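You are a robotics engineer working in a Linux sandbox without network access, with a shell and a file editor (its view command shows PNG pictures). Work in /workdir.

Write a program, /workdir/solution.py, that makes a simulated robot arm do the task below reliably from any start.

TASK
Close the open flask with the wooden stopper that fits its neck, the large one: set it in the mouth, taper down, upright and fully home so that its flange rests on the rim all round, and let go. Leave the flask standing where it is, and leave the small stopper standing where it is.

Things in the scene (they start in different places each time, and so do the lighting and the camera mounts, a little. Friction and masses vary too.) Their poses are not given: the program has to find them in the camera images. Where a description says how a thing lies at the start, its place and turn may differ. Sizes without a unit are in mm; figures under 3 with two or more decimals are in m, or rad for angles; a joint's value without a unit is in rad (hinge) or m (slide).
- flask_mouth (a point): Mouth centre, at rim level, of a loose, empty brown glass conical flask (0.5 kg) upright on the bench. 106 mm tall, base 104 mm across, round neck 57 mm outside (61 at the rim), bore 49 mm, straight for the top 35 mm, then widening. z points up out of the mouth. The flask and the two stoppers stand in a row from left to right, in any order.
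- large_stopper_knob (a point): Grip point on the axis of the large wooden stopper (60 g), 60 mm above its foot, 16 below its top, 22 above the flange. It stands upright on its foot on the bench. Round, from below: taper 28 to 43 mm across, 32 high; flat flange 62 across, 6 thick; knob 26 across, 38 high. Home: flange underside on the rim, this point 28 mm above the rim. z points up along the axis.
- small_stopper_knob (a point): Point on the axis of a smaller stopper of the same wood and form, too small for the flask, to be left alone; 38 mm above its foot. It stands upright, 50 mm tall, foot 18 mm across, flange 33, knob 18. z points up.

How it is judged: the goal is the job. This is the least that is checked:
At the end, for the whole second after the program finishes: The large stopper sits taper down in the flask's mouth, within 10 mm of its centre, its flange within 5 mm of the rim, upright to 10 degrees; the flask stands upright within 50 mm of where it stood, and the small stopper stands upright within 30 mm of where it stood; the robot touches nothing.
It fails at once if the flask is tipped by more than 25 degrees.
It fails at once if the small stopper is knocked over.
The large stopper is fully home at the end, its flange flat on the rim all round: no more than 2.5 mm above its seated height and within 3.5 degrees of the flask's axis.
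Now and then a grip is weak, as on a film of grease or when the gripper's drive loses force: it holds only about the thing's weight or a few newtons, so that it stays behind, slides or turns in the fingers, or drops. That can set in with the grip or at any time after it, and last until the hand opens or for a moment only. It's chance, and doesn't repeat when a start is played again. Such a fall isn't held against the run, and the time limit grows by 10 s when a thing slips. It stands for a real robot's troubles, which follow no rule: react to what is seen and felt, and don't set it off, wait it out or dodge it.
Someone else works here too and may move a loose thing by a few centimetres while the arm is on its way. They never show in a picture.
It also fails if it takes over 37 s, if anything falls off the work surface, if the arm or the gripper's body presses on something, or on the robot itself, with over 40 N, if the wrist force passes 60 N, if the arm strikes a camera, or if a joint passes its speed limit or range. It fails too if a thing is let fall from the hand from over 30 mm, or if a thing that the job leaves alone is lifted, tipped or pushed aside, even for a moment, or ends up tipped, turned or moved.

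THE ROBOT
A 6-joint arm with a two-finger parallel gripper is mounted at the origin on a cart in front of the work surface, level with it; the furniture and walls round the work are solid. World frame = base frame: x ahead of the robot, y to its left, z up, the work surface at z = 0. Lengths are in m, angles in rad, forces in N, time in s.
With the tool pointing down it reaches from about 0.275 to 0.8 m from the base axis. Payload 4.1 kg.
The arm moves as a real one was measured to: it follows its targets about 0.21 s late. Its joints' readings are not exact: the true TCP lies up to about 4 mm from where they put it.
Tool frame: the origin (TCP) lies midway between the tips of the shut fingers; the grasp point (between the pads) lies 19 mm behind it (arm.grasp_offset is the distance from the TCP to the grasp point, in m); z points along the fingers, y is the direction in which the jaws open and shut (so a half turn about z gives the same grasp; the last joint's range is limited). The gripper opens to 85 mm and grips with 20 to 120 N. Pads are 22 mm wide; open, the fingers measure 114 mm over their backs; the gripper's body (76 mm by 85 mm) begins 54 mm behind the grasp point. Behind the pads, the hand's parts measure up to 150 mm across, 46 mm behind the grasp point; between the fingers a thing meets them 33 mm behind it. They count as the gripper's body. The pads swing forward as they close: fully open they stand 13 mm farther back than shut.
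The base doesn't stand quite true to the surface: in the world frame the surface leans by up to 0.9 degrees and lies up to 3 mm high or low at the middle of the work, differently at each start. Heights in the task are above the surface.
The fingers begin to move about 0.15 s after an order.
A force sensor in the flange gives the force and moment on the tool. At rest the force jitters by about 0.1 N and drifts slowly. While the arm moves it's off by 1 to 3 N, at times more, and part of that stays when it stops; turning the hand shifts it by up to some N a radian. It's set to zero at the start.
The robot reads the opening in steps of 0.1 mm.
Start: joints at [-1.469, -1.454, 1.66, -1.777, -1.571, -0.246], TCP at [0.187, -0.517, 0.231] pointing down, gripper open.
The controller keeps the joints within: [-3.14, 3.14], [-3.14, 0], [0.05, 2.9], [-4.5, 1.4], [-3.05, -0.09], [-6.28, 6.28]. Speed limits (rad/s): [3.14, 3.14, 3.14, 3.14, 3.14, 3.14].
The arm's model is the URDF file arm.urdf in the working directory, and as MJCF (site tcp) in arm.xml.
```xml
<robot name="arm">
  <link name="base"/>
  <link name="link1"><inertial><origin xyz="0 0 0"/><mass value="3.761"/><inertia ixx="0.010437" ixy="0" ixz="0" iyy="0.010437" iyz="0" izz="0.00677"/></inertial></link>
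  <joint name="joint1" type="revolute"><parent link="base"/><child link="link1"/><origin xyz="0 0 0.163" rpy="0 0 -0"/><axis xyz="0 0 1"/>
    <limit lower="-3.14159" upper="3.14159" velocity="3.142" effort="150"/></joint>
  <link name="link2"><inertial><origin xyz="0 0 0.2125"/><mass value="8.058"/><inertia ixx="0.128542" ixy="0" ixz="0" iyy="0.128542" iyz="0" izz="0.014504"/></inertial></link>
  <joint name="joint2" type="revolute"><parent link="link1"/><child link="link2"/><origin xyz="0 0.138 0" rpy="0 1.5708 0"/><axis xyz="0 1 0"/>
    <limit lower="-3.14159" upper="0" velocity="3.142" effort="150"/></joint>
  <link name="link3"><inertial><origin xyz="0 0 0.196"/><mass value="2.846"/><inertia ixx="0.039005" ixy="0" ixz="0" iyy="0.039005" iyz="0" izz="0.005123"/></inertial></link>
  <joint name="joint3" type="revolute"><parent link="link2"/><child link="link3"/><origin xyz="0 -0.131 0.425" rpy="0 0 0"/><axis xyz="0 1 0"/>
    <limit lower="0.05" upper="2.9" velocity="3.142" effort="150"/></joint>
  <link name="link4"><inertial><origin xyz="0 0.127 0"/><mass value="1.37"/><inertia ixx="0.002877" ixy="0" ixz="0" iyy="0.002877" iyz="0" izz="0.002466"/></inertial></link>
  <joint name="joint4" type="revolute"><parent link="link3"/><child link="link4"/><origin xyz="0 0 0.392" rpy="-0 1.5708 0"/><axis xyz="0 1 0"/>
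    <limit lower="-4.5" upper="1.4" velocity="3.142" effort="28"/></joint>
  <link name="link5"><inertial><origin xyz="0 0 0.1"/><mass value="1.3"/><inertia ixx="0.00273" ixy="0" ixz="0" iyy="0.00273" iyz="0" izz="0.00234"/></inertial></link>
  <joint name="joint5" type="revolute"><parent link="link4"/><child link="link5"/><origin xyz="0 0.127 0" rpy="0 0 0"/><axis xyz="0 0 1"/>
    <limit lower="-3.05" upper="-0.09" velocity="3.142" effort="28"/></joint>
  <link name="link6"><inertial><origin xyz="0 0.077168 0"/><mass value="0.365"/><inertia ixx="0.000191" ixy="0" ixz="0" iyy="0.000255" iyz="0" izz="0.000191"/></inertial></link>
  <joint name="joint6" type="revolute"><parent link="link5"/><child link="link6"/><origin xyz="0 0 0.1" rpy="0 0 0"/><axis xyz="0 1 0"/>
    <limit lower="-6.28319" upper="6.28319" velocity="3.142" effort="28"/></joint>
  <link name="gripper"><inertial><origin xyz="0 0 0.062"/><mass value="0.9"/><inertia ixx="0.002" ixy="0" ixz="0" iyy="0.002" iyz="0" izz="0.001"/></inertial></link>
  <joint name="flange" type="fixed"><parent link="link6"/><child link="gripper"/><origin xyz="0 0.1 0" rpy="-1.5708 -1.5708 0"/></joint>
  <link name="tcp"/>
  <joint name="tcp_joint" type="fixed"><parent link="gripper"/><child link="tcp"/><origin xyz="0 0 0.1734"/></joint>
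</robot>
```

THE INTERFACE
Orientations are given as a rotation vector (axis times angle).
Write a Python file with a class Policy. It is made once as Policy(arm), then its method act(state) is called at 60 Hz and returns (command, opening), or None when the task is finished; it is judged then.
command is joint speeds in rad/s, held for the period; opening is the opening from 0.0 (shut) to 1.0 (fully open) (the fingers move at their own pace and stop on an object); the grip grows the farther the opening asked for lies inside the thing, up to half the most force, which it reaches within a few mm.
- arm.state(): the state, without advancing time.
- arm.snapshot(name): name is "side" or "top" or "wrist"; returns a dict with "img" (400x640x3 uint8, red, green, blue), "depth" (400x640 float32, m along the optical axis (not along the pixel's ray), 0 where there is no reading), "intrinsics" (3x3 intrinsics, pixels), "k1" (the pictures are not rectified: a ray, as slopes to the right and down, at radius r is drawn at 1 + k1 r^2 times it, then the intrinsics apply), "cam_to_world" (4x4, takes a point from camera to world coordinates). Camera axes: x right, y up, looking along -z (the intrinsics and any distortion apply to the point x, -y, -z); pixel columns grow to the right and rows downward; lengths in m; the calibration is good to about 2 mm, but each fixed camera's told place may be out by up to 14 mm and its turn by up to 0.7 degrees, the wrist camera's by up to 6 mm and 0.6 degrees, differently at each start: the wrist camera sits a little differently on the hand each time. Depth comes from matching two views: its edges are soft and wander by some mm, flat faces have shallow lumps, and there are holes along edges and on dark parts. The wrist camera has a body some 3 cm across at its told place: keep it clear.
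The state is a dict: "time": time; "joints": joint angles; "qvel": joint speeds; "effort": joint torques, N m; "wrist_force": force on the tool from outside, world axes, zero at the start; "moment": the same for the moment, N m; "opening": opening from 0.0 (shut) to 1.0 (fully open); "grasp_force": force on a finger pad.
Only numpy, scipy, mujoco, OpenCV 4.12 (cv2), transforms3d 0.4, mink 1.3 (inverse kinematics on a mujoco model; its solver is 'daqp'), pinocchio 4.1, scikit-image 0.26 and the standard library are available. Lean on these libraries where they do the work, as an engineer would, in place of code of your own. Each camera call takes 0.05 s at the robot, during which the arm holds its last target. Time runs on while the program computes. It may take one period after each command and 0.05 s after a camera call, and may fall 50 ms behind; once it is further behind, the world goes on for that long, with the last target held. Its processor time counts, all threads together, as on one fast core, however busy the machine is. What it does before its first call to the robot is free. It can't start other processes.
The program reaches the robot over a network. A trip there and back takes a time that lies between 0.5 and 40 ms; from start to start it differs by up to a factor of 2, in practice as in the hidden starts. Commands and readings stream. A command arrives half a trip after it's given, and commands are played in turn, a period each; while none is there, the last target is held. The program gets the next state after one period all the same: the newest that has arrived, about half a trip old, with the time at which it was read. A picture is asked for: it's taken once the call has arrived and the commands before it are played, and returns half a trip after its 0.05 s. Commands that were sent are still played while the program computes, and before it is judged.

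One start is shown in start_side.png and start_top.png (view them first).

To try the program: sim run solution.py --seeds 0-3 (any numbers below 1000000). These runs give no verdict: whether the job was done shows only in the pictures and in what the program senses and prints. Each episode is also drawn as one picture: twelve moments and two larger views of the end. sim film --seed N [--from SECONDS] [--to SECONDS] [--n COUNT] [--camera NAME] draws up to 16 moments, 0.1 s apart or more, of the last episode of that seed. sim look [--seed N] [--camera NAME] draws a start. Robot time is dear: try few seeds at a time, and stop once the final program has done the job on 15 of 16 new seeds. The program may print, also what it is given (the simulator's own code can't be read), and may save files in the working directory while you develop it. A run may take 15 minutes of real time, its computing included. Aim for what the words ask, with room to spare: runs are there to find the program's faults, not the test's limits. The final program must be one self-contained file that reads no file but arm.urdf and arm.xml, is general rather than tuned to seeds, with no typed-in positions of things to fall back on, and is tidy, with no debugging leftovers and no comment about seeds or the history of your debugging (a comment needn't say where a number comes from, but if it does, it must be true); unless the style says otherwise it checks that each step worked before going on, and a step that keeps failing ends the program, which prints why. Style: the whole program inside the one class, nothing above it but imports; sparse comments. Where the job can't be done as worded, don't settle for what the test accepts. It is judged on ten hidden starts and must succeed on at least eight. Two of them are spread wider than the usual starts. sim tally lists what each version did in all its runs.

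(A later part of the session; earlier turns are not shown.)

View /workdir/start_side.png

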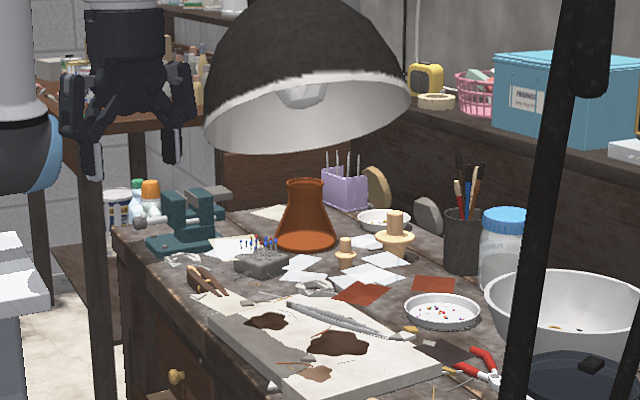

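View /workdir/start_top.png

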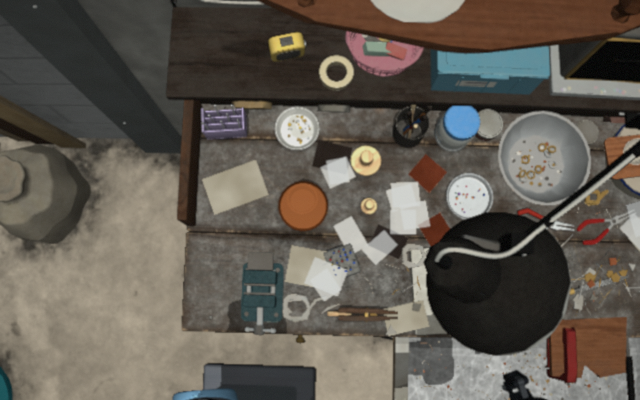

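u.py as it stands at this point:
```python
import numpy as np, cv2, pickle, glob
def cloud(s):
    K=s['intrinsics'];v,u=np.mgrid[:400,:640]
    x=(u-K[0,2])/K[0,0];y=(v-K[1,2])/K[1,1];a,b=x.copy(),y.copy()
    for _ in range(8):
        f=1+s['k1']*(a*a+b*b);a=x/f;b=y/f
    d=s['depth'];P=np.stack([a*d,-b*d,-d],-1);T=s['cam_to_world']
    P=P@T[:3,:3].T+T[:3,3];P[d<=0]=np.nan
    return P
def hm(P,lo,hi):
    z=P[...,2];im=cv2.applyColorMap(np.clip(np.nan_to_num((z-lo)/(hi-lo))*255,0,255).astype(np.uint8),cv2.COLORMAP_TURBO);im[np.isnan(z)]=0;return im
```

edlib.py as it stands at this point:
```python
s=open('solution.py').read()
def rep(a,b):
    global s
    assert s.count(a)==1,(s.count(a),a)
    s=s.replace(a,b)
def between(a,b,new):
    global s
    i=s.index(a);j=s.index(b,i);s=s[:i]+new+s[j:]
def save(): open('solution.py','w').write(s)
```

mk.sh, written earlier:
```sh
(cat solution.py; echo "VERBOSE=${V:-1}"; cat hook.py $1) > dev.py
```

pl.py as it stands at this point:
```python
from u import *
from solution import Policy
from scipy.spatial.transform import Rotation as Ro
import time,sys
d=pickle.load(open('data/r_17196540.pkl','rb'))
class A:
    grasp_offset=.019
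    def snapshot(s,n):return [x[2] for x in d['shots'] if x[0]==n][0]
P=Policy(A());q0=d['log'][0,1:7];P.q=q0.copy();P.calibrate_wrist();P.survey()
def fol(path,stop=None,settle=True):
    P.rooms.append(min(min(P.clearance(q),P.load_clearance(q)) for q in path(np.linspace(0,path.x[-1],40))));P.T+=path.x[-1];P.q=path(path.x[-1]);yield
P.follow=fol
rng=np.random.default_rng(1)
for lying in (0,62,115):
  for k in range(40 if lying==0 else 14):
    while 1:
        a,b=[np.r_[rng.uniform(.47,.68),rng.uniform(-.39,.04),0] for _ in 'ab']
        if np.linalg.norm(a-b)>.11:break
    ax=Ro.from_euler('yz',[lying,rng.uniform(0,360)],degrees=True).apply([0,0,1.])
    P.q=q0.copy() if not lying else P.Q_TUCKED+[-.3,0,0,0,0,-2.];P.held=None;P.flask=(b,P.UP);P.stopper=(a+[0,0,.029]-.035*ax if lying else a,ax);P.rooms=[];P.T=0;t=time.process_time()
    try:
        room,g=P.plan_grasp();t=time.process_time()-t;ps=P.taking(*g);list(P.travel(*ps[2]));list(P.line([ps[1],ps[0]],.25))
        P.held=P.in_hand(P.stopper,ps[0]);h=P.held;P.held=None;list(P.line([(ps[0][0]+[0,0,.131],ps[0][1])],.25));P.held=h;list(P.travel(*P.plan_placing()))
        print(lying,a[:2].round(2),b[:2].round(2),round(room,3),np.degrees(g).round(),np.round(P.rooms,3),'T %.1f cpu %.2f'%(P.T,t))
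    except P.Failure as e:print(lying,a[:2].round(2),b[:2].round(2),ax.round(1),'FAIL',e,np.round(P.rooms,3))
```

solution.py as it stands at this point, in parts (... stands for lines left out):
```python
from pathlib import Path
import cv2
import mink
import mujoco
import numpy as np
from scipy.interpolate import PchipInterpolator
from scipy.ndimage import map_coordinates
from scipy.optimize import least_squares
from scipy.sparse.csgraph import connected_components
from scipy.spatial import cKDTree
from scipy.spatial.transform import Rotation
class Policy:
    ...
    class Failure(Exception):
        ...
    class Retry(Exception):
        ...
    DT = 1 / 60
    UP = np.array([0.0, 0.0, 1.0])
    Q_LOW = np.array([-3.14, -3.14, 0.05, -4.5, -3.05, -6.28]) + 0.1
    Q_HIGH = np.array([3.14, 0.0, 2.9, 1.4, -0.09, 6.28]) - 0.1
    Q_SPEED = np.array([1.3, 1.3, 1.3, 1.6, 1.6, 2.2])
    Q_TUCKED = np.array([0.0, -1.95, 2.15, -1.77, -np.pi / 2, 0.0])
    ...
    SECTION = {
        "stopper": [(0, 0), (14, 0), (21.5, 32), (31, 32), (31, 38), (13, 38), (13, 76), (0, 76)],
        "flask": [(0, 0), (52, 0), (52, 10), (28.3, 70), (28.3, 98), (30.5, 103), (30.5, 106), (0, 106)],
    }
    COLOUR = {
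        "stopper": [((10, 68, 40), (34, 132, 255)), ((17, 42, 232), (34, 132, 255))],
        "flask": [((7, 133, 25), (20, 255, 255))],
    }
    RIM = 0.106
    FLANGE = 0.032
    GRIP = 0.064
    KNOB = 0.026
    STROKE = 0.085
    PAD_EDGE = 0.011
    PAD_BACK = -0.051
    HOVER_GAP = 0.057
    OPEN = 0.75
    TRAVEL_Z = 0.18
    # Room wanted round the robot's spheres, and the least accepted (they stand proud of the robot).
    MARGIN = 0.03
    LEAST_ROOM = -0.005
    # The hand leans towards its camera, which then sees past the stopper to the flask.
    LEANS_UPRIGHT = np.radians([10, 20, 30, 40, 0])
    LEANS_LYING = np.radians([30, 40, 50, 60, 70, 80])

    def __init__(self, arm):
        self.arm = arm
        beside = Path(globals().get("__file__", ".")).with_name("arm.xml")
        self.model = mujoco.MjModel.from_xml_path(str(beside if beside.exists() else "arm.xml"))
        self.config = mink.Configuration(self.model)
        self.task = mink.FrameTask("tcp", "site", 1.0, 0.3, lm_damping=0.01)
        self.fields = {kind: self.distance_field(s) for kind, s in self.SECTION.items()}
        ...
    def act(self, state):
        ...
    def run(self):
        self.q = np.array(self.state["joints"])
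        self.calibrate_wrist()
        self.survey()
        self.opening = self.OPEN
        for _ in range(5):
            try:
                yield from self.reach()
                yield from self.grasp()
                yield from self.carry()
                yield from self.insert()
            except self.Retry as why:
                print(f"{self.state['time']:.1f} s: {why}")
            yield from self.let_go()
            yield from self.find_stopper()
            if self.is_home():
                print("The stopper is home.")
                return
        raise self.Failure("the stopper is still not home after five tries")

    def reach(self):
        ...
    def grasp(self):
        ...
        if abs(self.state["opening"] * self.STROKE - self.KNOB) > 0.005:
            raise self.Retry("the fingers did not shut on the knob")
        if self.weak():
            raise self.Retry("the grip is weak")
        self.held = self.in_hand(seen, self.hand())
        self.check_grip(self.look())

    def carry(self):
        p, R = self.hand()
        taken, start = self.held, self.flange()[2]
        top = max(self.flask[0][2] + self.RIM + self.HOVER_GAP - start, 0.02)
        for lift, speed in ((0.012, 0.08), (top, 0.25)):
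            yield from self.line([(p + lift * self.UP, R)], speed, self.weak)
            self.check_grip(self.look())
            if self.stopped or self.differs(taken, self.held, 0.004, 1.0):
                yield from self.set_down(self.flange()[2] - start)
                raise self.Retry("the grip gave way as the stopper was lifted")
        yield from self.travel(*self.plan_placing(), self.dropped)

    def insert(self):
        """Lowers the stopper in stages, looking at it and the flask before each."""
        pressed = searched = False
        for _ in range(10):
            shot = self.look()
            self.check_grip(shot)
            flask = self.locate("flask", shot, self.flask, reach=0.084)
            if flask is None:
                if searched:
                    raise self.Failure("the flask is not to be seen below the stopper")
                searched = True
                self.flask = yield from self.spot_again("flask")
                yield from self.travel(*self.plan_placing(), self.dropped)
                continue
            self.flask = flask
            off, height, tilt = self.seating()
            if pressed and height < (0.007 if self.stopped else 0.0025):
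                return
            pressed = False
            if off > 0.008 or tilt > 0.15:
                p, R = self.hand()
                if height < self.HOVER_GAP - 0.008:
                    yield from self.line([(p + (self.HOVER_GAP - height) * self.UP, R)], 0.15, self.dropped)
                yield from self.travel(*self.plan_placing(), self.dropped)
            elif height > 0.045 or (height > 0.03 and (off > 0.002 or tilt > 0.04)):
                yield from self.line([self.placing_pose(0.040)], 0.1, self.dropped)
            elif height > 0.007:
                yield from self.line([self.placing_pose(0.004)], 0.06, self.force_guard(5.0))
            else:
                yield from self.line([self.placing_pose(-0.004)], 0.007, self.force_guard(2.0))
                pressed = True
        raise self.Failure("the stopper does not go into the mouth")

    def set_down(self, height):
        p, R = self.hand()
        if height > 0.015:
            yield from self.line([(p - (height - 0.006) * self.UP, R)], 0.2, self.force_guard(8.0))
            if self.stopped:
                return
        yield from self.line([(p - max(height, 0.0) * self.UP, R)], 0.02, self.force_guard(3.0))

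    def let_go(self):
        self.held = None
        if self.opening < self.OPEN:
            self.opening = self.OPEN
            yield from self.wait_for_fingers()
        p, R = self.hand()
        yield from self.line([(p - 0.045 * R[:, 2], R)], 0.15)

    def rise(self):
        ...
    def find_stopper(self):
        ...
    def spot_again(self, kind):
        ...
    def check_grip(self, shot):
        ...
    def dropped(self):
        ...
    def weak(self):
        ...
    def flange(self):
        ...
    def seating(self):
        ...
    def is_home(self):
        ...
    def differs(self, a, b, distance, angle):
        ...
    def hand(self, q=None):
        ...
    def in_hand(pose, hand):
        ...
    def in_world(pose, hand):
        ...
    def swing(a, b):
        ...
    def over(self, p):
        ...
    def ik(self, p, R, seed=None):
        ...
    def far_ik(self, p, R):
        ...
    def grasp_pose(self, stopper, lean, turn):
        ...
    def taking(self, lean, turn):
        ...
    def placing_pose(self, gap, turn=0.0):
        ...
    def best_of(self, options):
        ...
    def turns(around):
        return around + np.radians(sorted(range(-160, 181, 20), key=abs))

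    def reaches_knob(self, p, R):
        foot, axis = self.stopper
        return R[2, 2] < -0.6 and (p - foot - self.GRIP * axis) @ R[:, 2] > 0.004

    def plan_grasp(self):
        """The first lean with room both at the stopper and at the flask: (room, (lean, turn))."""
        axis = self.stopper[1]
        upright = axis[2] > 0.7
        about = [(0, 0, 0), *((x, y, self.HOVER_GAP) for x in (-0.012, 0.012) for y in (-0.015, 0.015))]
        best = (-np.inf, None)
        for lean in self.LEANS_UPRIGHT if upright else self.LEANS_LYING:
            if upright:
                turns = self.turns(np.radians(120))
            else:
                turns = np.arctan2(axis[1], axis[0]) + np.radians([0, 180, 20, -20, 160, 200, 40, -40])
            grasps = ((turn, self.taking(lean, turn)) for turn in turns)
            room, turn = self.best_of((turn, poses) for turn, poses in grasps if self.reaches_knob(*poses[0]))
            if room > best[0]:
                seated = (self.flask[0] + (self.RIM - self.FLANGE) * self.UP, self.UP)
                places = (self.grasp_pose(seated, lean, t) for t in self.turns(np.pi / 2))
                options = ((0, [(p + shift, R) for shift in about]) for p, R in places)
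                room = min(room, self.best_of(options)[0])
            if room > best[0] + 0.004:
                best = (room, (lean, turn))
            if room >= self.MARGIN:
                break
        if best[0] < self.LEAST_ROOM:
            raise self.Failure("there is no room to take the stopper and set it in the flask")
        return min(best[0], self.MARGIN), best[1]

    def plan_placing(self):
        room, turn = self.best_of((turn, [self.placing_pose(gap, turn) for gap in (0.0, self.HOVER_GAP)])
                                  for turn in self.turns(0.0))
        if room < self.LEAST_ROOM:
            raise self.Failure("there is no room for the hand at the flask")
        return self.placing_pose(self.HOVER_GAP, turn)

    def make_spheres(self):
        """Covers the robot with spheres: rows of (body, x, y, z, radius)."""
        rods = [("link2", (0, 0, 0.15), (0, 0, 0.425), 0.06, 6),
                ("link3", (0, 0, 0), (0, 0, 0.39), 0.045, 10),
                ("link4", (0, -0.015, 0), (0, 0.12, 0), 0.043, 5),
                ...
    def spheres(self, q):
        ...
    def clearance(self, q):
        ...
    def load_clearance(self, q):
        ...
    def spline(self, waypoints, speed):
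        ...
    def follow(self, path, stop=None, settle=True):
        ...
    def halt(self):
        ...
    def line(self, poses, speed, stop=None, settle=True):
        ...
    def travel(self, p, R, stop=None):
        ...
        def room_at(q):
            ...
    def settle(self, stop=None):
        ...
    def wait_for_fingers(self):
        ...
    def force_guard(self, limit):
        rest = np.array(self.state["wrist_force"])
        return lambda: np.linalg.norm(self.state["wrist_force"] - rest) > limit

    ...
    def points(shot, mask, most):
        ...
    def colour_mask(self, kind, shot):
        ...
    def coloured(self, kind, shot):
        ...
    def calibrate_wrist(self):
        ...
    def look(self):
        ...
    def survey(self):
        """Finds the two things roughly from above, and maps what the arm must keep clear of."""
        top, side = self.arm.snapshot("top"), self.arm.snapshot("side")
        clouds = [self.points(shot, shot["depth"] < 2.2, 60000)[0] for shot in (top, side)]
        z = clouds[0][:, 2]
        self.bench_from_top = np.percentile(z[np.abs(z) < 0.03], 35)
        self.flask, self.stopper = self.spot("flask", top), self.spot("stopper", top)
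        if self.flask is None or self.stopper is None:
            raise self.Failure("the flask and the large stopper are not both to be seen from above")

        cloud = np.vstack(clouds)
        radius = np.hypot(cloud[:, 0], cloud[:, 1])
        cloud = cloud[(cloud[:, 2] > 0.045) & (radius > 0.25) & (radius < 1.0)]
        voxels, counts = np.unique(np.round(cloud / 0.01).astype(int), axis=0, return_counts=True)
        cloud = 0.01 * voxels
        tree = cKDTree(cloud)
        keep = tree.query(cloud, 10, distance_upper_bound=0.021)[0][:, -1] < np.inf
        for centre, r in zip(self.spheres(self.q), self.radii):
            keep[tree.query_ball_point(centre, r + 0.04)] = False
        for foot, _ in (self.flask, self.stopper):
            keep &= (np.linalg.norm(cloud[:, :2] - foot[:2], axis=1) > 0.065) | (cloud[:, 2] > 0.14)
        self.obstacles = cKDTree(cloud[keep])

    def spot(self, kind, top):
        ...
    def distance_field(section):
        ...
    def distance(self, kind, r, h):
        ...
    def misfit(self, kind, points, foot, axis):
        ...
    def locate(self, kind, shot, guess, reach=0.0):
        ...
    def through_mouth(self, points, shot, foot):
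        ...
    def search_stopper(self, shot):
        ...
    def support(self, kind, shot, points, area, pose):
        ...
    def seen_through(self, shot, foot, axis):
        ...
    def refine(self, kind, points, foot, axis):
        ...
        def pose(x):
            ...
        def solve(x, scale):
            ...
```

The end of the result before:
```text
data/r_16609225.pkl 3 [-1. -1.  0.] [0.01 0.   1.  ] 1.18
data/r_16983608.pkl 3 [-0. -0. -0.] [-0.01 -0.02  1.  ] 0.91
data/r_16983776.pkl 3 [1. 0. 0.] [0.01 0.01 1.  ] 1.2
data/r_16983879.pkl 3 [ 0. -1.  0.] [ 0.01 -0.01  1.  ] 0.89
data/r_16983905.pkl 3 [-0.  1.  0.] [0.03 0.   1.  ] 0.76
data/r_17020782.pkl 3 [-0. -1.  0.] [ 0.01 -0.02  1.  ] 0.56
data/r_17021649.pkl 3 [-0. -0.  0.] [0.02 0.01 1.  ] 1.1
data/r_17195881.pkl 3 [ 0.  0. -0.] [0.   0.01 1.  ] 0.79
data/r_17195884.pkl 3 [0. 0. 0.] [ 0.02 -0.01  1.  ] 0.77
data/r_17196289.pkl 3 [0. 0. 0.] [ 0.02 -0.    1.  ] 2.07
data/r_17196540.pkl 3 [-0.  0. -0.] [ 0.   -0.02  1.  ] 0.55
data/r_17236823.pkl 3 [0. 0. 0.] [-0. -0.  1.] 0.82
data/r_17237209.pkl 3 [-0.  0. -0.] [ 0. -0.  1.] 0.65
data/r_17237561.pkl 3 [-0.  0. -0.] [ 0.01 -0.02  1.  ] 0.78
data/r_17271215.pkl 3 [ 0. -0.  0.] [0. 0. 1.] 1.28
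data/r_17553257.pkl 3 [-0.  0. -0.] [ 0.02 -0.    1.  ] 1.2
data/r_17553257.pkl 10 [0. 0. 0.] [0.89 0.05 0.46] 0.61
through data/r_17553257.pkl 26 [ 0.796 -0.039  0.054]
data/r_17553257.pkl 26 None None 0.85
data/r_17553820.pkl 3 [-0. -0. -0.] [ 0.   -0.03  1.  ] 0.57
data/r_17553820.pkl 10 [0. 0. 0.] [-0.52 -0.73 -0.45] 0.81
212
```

```bash
cd /workdir; python3 -c "
from u import *
for f in sorted(glob.glob('data/r_*')):
    L=pickle.load(open(f,'rb'))['log'];sh=np.convolve(L[:,18]==0,np.ones(40))[:len(L)]==40
    b=sh&(L[:,17]<50)
    if b.any():print(f,L[b][:12][:,[0,16,17]].round(2).tolist())
"; cat > ed.py <<'E'
from edlib import *
between('''        for lift, speed in ((0.012''','''        yield from self.travel(*self.plan_placing()''','''        for lift, speed in ((0.012, 0.08), (top, 0.25), (top, 0.25)):
            if self.hand()[0][2] < p[2] + lift - 0.002:
                yield from self.line([(p + lift * self.UP, R)], speed, self.weak)
                self.check_grip(self.look())
            if self.weak() or self.differs(taken, self.held, 0.004, 1.0):
                yield from self.set_down(self.flange()[2] - start)
                raise self.Retry("the grip gave way as the stopper was lifted")
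''')
save()
E
python3 ed.py; V=0 sh mk.sh; sim run dev.py --seeds 1,7,14 2>&1 | tail -40
```

```text
data/r_16983776.pkl [[10.96, 0.29, 31.34], [10.98, 0.3, 18.64], [10.99, 0.3, 13.48], [11.01, 0.3, 11.11], [11.02, 0.3, 10.47], [11.04, 0.3, 9.62], [11.06, 0.3, 9.55], [11.08, 0.3, 9.38], [11.09, 0.3, 9.32], [11.11, 0.3, 9.26], [11.12, 0.3, 9.25], [11.14, 0.3, 9.23]]
data/r_17271215.pkl [[7.8, 0.29, 46.07], [7.82, 0.3, 24.26], [7.83, 0.3, 13.58], [7.85, 0.3, 9.94], [7.87, 0.3, 7.78], [7.88, 0.3, 7.33], [7.9, 0.3, 6.79], [7.92, 0.3, 6.42]]
data/r_17553257.pkl [[9.22, 0.29, 31.69], [9.24, 0.31, 0.0], [9.26, 0.34, 0.0], [9.28, 0.37, 0.0], [9.29, 0.4, 0.0], [9.31, 0.43, 0.0], [9.32, 0.44, 0.0], [9.34, 0.45, 0.0], [9.36, 0.45, 0.0], [9.38, 0.45, 0.0], [9.39, 0.45, 0.0], [9.41, 0.45, 0.0]]
data/r_17553820.pkl [[8.91, 0.29, 31.81], [8.93, 0.31, 0.0], [8.94, 0.34, 0.0], [8.96, 0.37, 0.0], [8.98, 0.4, 0.0], [8.99, 0.43, 0.0], [9.01, 0.44, 0.0], [9.02, 0.45, 0.0], [9.04, 0.45, 0.0], [9.06, 0.45, 0.0], [9.07, 0.45, 0.0], [9.09, 0.45, 0.0]]
seed 1: ran (16.49 s, 0.17 s of it while the program computed)
  peaks (forces smoothed over 0.04 s; joint_speed as a share of its limit): {'wrist_N': 5.28, 'joint_speed': 0.57}
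  printed:
    0.0 plan 0.03 [ 30. 120.] cpu 0.19 stopper [ 0.616 -0.171  0.   ] [0. 0. 1.] flask [ 0.568 -0.301  0.   ]
    15.1 seating off 0.3 h -0.5 tilt 1.1
    The stopper is home.
    dump 17870508 mount [-1.7 -3.5 -0.8]
seed 7: ran (16.66 s, 0.21 s of it while the program computed)
  peaks (forces smoothed over 0.04 s; joint_speed as a share of its limit): {'wrist_N': 4.29, 'joint_speed': 0.79}
  printed:
    0.0 plan 0.025 [ 40. 140.] cpu 0.55 stopper [ 0.609 -0.353  0.   ] [0. 0. 1.] flask [ 0.581 -0.188  0.   ]
    15.3 seating off 0.2 h -0.3 tilt 0.6
    The stopper is home.
    dump 17867999 mount [ 0.5 -1.3 -1.1]
seed 14: ran (16.77 s, 0.18 s of it while the program computed)
  peaks (forces smoothed over 0.04 s; joint_speed as a share of its limit): {'wrist_N': 4.8, 'joint_speed': 0.75}
  printed:
    0.0 plan 0.03 [ 20. 140.] cpu 0.13 stopper [ 0.468 -0.161  0.   ] [0. 0. 1.] flask [ 0.6   -0.253  0.   ]
    15.4 seating off 0.2 h 0.2 tilt 0.6
    The stopper is home.
    dump 17867612 mount [-2.3  1.8 -1. ]
seed 1 drawn, picture: /workdir/pics/film_24_1.png
seed 7 drawn, picture: /workdir/pics/film_24_7.png
seed 14 drawn, picture: /workdir/pics/film_24_14.png
3 run
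```

```bash
cd /workdir; cat > ed.py <<'E'
from edlib import *
rep('''                yield from self.carry()
                yield from self.insert()
''','''                yield from self.lift()
                yield from self.insert() if self.direct else self.turn_over()
''')
rep("def carry(self):","def lift(self):")
rep('''                yield from self.set_down(self.flange()[2] - start)
                raise self.Retry("the grip gave way as the stopper was lifted")
        yield from self.travel(*self.plan_placing(), self.dropped)
''','''                yield from self.set_down(start)
                raise self.Retry("the grip gave way as the stopper was lifted")
''')
rep('''        """Lowers the stopper in stages, looking at it and the flask before each."""
''','''        """Takes the stopper to the mouth and lowers it in stages, looking at both before each."""
        yield from self.travel(*self.plan_placing(), self.dropped)
''')
rep("[self.placing_pose(0.004)], 0.06","[self.placing_pose(0.004)], 0.04")
between('    def set_down(','    def let_go','''    def turn_over(self):
        """Lays a fallen stopper down, knob up, where it can be taken straight to the flask."""
        lean = np.arctan2(-self.held[1][0], -self.held[1][2])
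        level = self.flask[0][2] + 0.03

        def options():
            for place in sorted(self.free_places, key=lambda xy: np.linalg.norm(xy - self.flange()[:2])):
                for turn in np.radians(range(0, 360, 45)):
                    axis = Rotation.from_euler("yz", [np.radians(62), turn]).apply(self.UP)
                    lying = (np.r_[place, level] - self.FLANGE * axis, axis)
                    R = self.grasp_pose(lying, lean, turn + np.pi)[1]
                    p = lying[0] - R @ self.held[0]
                    yield (self.over(p), R), [(p, R), (self.over(p), R), self.grasp_pose(lying, 0.6, turn + np.pi)]

        room, pose = self.best_of(options())
        if room < self.LEAST_ROOM:
            raise self.Failure("there is no free place to turn the stopper over")
        yield from self.travel(*pose, self.dropped)
        self.check_grip(self.look())
        yield from self.set_down(level - 0.006)

    def set_down(self, level):
        """Lowers the flange to this height, the last part by feel."""
        p, R = self.hand()
        height = self.flange()[2] - level
        if height > 0.04:
            yield from self.line([(p - (height - 0.025) * self.UP, R)], 0.25, self.dropped)
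            self.check_grip(self.look())
            p, height = self.hand()[0], self.flange()[2] - level
        yield from self.line([(p - max(height, 0.0) * self.UP, R)], 0.025, self.force_guard(3.0))
        self.stopper = self.in_world(self.held, self.hand())

''')
between('    def plan_grasp(','    def plan_placing','''    def plan_grasp(self):
        """A grasp (lean, turn) that also suits the flask or, failing that, one to turn the stopper over."""
        upright = self.stopper[1][2] > 0.7
        room, plan = self.best_grasp(self.LEANS_UPRIGHT if upright else self.LEANS_LYING, True)
        self.direct = upright or room > 0.005
        if not self.direct:
            room, plan = self.best_grasp(self.LEANS_TURNING, False)
        if room < self.LEAST_ROOM:
            raise self.Failure("there is no room to take the stopper and set it in the flask")
        return min(room, self.MARGIN), plan

    def best_grasp(self, leans, to_flask):
        axis = self.stopper[1]
        if axis[2] > 0.7:
            turns = self.turns(np.radians(120))
        else:
            turns = np.arctan2(axis[1], axis[0]) + np.radians([180, 160, 200, 0, 20, -20, 40, -40])
        seated = (self.flask[0] + (self.RIM - self.FLANGE) * self.UP, self.UP)
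        about = [(0, 0, 0), *((x, y, self.HOVER_GAP) for x in (-0.012, 0.012) for y in (-0.015, 0.015))]
        best = (-np.inf, None)
        for lean in leans:
            grasps = ((turn, self.taking(lean, turn)) for turn in turns)
            room, turn = self.best_of((turn, poses) for turn, poses in grasps if self.reaches_knob(*poses[0]))
            if to_flask and room > best[0]:
                places = (self.grasp_pose(seated, lean, t) for t in self.turns(np.pi / 2))
                room = min(room, self.best_of((0, [(p + shift, R) for shift in about]) for p, R in places)[0])
            if room > best[0] + 0.004:
                best = (room, (lean, turn))
            if room >= self.MARGIN:
                break
        return best

''')
rep('''    LEANS_LYING = np.radians([30, 40, 50, 60, 70, 80])
''','''    LEANS_LYING = np.radians([30, 40, 50, 60, 70, 80])
    LEANS_TURNING = np.radians([60, 80, 90, 100, 110])
''')
rep('''        rest = np.array(self.state["wrist_force"])
        return lambda: np.linalg.norm(self.state["wrist_force"] - rest) > limit
''','''        """A stop condition: the wrist force changes by this much, or the grip gives way."""
        rest, firm = np.array(self.state["wrist_force"]), not self.weak()
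        return lambda: np.linalg.norm(self.state["wrist_force"] - rest) > limit or (firm and self.weak())
''')
rep('''        cloud = np.vstack(clouds)
''','''        flat = np.abs(z - self.bench_from_top) < 0.012
        clutter = cKDTree(clouds[0][~flat & (z < 0.2), :2])
        places = np.unique(np.round(clouds[0][flat, :2] / 0.03), axis=0) * 0.03
        free = clutter.query(places, 10)[0][:, -1] > 0.06
        self.free_places = places[free & (np.linalg.norm(places - self.flask[0][:2], axis=1) < 0.35)]

        cloud = np.vstack(clouds)
''')
rep("voxels, counts = np.unique(np.round(cloud / 0.01).astype(int), axis=0, return_counts=True)\n        cloud = 0.01 * voxels","cloud = 0.01 * np.unique(np.round(cloud / 0.01).astype(int), axis=0)")
save()
E
python3 ed.py
python3 - <<'E'
s=open('pl.py').read()
s=s.replace("list(P.travel(*P.plan_placing()))","P.look=lambda:0;P.check_grip=lambda s:0;P.set_down=lambda l:iter(());t0=time.process_time();list(P.travel(*P.plan_placing()) if P.direct else P.turn_over());t+=time.process_time()-t0").replace("print(lying,a[:2].round(2),b[:2].round(2),round","print(lying,P.direct,a[:2].round(2),b[:2].round(2),round").replace("(0,62,115)","(62,115)").replace("-.39,.04","-.33,.02").replace("rng=np","print(P.free_places.round(2).tolist());rng=np")
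open('pl.py','w').write(s)
E
python3 pl.py
```

```text
[[0.63, -0.48]]
62 True [ 0.59 -0.32] [ 0.63 -0.14] 0.03 [ 30. 299.] [0.077 0.054 0.059 0.029] T 2.9 cpu 0.22
62 True [ 0.55 -0.26] [ 0.53 -0.07] 0.03 [ 30. 281.] [0.076 0.046 0.047 0.027] T 3.2 cpu 0.14
62 True [0.57 0.01] [ 0.67 -0.08] 0.009 [30. -5.] [0.085 0.007 0.009 0.028] T 3.2 cpu 0.67
62 True [ 0.53 -0.27] [ 0.67 -0.15] 0.03 [ 50. 202.] [0.06  0.059 0.059 0.029] T 2.9 cpu 0.51
62 True [ 0.48 -0.14] [ 0.57 -0.31] 0.03 [30. 71.] [0.07  0.035 0.035 0.029] T 2.4 cpu 0.15
62 True [ 0.65 -0.12] [ 0.52 -0.04] 0.03 [ 30. -17.] [0.085 0.044 0.05  0.027] T 2.7 cpu 0.14
62 True [ 0.51 -0.3 ] [ 0.65 -0.03] 0.009 [ 70. 116.] [0.031 0.009 0.009 0.021] T 3.1 cpu 1.00
62 True [ 0.57 -0.23] [ 0.47 -0.1 ] 0.03 [70. 99.] [0.085 0.05  0.049 0.029] T 3.1 cpu 0.61
62 True [ 0.65 -0.23] [ 0.52 -0.11] 0.009 [ 80. 130.] [0.035 0.025 0.013 0.015] T 4.8 cpu 0.76
62 True [ 0.67 -0.28] [ 0.57 -0.02] 0.03 [ 30. 332.] [0.057 0.036 0.033 0.027] T 3.0 cpu 0.14
62 True [ 0.59 -0.32] [ 0.61 -0.01] 0.006 [70. 98.] [0.016 0.006 0.006 0.016] T 3.7 cpu 0.95
62 True [ 0.66 -0.1 ] [ 0.52 -0.06] 0.03 [ 50. 236.] [0.03  0.021 0.012 0.012] T 3.0 cpu 0.24
62 True [ 0.55 -0.33] [ 0.53 -0.18] 0.022 [ 40. 198.] [0.044 0.022 0.032 0.029] T 2.8 cpu 0.26
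62 True [ 0.54 -0.14] [0.51 0.02] 0.03 [ 40. 288.] [0.06  0.031 0.031 0.029] T 5.2 cpu 0.18
115 [ 0.52 -0.3 ] [ 0.52 -0.06] [-0.3 -0.9 -0.4] FAIL there is no room to take the stopper and set it in the flask []
115 True [ 0.5 -0.2] [ 0.56 -0.1 ] 0.015 [ 80. 344.] [0.085 0.012 0.018 0.026] T 3.2 cpu 0.39
115 True [ 0.59 -0.04] [ 0.62 -0.2 ] 0.01 [ 80. 341.] [0.085 0.009 0.017 0.029] T 3.5 cpu 0.49
115 [ 0.54 -0.22] [0.59 0.01] [ 0.1 -0.9 -0.4] FAIL there is no room to take the stopper and set it in the flask []
115 True [ 0.61 -0.15] [ 0.49 -0.16] 0.011 [ 80. 257.] [0.025 0.011 0.011 0.008] T 5.7 cpu 0.47
115 [ 0.5  -0.15] [ 0.63 -0.23] [ 0.1 -0.9 -0.4] FAIL there is no free place to turn the stopper over [0.056 0.05  0.05 ]
115 True [ 0.58 -0.28] [ 0.67 -0.19] 0.02 [ 80. 286.] [0.076 0.02  0.02  0.021] T 5.6 cpu 0.67
115 [ 0.53 -0.19] [ 0.67 -0.26] [ 0.9 -0.1 -0.4] FAIL there is no free place to turn the stopper over [0.043 0.036 0.038]
115 [ 0.51 -0.01] [ 0.47 -0.22] [ 0.9 -0.  -0.4] FAIL there is no free place to turn the stopper over [0.071 0.012 0.012]
115 True [ 0.6 -0.2] [ 0.63 -0.32] 0.03 [ 80. 341.] [0.085 0.034 0.034 0.029] T 3.4 cpu 0.43
115 [ 0.65 -0.07] [ 0.6  -0.23] [ 0.2 -0.9 -0.4] FAIL there is no free place to turn the stopper over [ 0.003 -0.002  0.001]
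115 [ 0.52 -0.3 ] [ 0.67 -0.14] [ 0.1 -0.9 -0.4] FAIL there is no room to take the stopper and set it in the flask []
115 [ 0.58 -0.12] [ 0.48 -0.26] [-0.4 -0.8 -0.4] FAIL there is no free place to turn the stopper over [0.042 0.042 0.045]
115 [ 0.58 -0.17] [0.67 0.  ] [ 0.3 -0.9 -0.4] FAIL there is no free place to turn the stopper over [0.013 0.013 0.027]
```

```bash
cd /workdir; cat > ed.py <<'E'
from edlib import *
between('        flat = np.abs(z','        cloud = np.vstack','''        near = clouds[0][(np.linalg.norm(clouds[0][:, :2] - self.flask[0][:2], axis=1) < 0.4) & (z < 0.2)]
        flat = np.abs(near[:, 2] - self.bench_from_top) < 0.017
        flat |= np.linalg.norm(near[:, :2] - self.stopper[0][:2], axis=1) < 0.04
        places = np.unique(np.round(near[flat, :2] / 0.025), axis=0) * 0.025
        free = cKDTree(near[~flat, :2]).query(places, 6)[0][:, -1] > 0.055
        self.free_places = places[free & (np.linalg.norm(places - self.flask[0][:2], axis=1) < 0.33)]

''')
rep("key=lambda xy: np.linalg.norm(xy - self.flange()[:2])):","key=lambda xy: np.linalg.norm(xy - here))[:40:3] + [here]:")
rep('''        level = self.flask[0][2] + 0.03
''','''        level, here = self.flask[0][2] + 0.03, self.flange()[:2]
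''')
rep('''            for place in sorted(self.free_places, key=lambda xy: np.linalg.norm(xy - here))[:40:3] + [here]:
''','''            nearest = sorted(self.free_places, key=lambda xy: np.linalg.norm(xy - here))
            for place in [here, *nearest[:36:3]]:
''')
rep("self.direct = upright or room > 0.005","self.direct = upright or room > 0.008")
save()
E
python3 ed.py; sed -i 's/(62,115)/(115,115)/' pl.py; python3 pl.py
```

```text
[[0.38, 0.02], [0.4, 0.02], [0.45, 0.02], [0.48, 0.02], [0.5, -0.0], [0.52, -0.02], [0.55, -0.02], [0.6, -0.48], [0.6, -0.45], [0.62, -0.5], [0.62, -0.48], [0.62, -0.45], [0.62, -0.43], [0.62, -0.4], [0.62, -0.35], [0.62, -0.32], [0.62, -0.3], [0.65, -0.4], [0.65, -0.3], [0.65, -0.1], [0.65, -0.08], [0.65, -0.05], [0.65, -0.02], [0.65, 0.0], [0.68, -0.28], [0.68, -0.12], [0.68, -0.1], [0.68, -0.08]]
115 True [ 0.59 -0.32] [ 0.63 -0.14] 0.021 [ 80. 299.] [0.081 0.039 0.039 0.029] T 3.4 cpu 0.46
115 True [ 0.55 -0.26] [ 0.53 -0.07] 0.022 [ 80. 281.] [0.073 0.025 0.027 0.005] T 5.1 cpu 0.60
115 False [0.57 0.01] [ 0.67 -0.08] 0.0 [80. 15.] [ 0.085 -0.003  0.     0.032] T 2.4 cpu 0.80
115 True [ 0.53 -0.27] [ 0.67 -0.15] 0.012 [ 80. 222.] [0.037 0.012 0.012 0.017] T 4.7 cpu 0.60
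115 False [ 0.48 -0.14] [ 0.57 -0.31] 0.03 [90. 51.] [0.038 0.032 0.032 0.01 ] T 2.4 cpu 0.79
115 True [ 0.65 -0.12] [ 0.52 -0.04] 0.011 [80.  3.] [0.085 0.011 0.028 0.027] T 2.9 cpu 0.41
115 [ 0.51 -0.3 ] [ 0.65 -0.03] [ 0.6 -0.6 -0.4] FAIL there is no room to take the stopper and set it in the flask []
115 [ 0.57 -0.23] [ 0.47 -0.1 ] [-0.2 -0.9 -0.4] FAIL there is no room to take the stopper and set it in the flask []
115 False [ 0.65 -0.23] [ 0.52 -0.11] 0.003 [110. 110.] [ 0.003 -0.016 -0.013 -0.013] T 2.5 cpu 0.77
115 True [ 0.67 -0.28] [ 0.57 -0.02] 0.008 [ 70. 332.] [0.077 0.008 0.008 0.02 ] T 4.4 cpu 0.52
115 [ 0.59 -0.32] [ 0.61 -0.01] [ 0.4 -0.8 -0.4] FAIL there is no room to take the stopper and set it in the flask []
115 False [ 0.66 -0.1 ] [ 0.52 -0.06] 0.003 [110. 256.] [ 0.003 -0.005 -0.004 -0.004] T 3.8 cpu 0.71
115 False [ 0.55 -0.33] [ 0.53 -0.18] 0.011 [ 90. 218.] [0.05  0.011 0.011 0.033] T 3.7 cpu 0.75
115 False [ 0.54 -0.14] [0.51 0.02] 0.013 [ 90. 268.] [0.059 0.012 0.012 0.07 ] T 3.1 cpu 0.45
115 [ 0.52 -0.3 ] [ 0.52 -0.06] [-0.3 -0.9 -0.4] FAIL there is no room to take the stopper and set it in the flask []
115 True [ 0.5 -0.2] [ 0.56 -0.1 ] 0.015 [ 80. 344.] [0.085 0.012 0.018 0.026] T 3.2 cpu 0.40
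115 True [ 0.59 -0.04] [ 0.62 -0.2 ] 0.01 [ 80. 341.] [0.085 0.009 0.017 0.029] T 3.5 cpu 0.48
115 [ 0.54 -0.22] [0.59 0.01] [ 0.1 -0.9 -0.4] FAIL there is no room to take the stopper and set it in the flask []
115 True [ 0.61 -0.15] [ 0.49 -0.16] 0.011 [ 80. 257.] [0.025 0.011 0.011 0.008] T 5.7 cpu 0.47
115 False [ 0.5  -0.15] [ 0.63 -0.23] 0.03 [110.  97.] [0.056 0.05  0.05  0.041] T 2.8 cpu 0.88
115 True [ 0.58 -0.28] [ 0.67 -0.19] 0.02 [ 80. 286.] [0.076 0.02  0.02  0.021] T 5.6 cpu 0.69
115 False [ 0.53 -0.19] [ 0.67 -0.26] 0.03 [100. 176.] [0.043 0.036 0.038 0.026] T 2.5 cpu 0.89
115 False [ 0.51 -0.01] [ 0.47 -0.22] 0.012 [ 90. 180.] [0.071 0.012 0.012 0.055] T 2.6 cpu 0.69
115 True [ 0.6 -0.2] [ 0.63 -0.32] 0.03 [ 80. 341.] [0.085 0.034 0.034 0.029] T 3.4 cpu 0.43
115 False [ 0.65 -0.07] [ 0.6  -0.23] 0.003 [100. 102.] [ 0.003 -0.002  0.001  0.001] T 2.4 cpu 0.82
115 [ 0.52 -0.3 ] [ 0.67 -0.14] [ 0.1 -0.9 -0.4] FAIL there is no room to take the stopper and set it in the flask []
115 False [ 0.58 -0.12] [ 0.48 -0.26] 0.03 [100.  63.] [0.042 0.042 0.045 0.065] T 3.0 cpu 0.79
115 False [ 0.58 -0.17] [0.67 0.  ] 0.013 [110. 107.] [0.013 0.013 0.027 0.04 ] T 2.8 cpu 1.00
```

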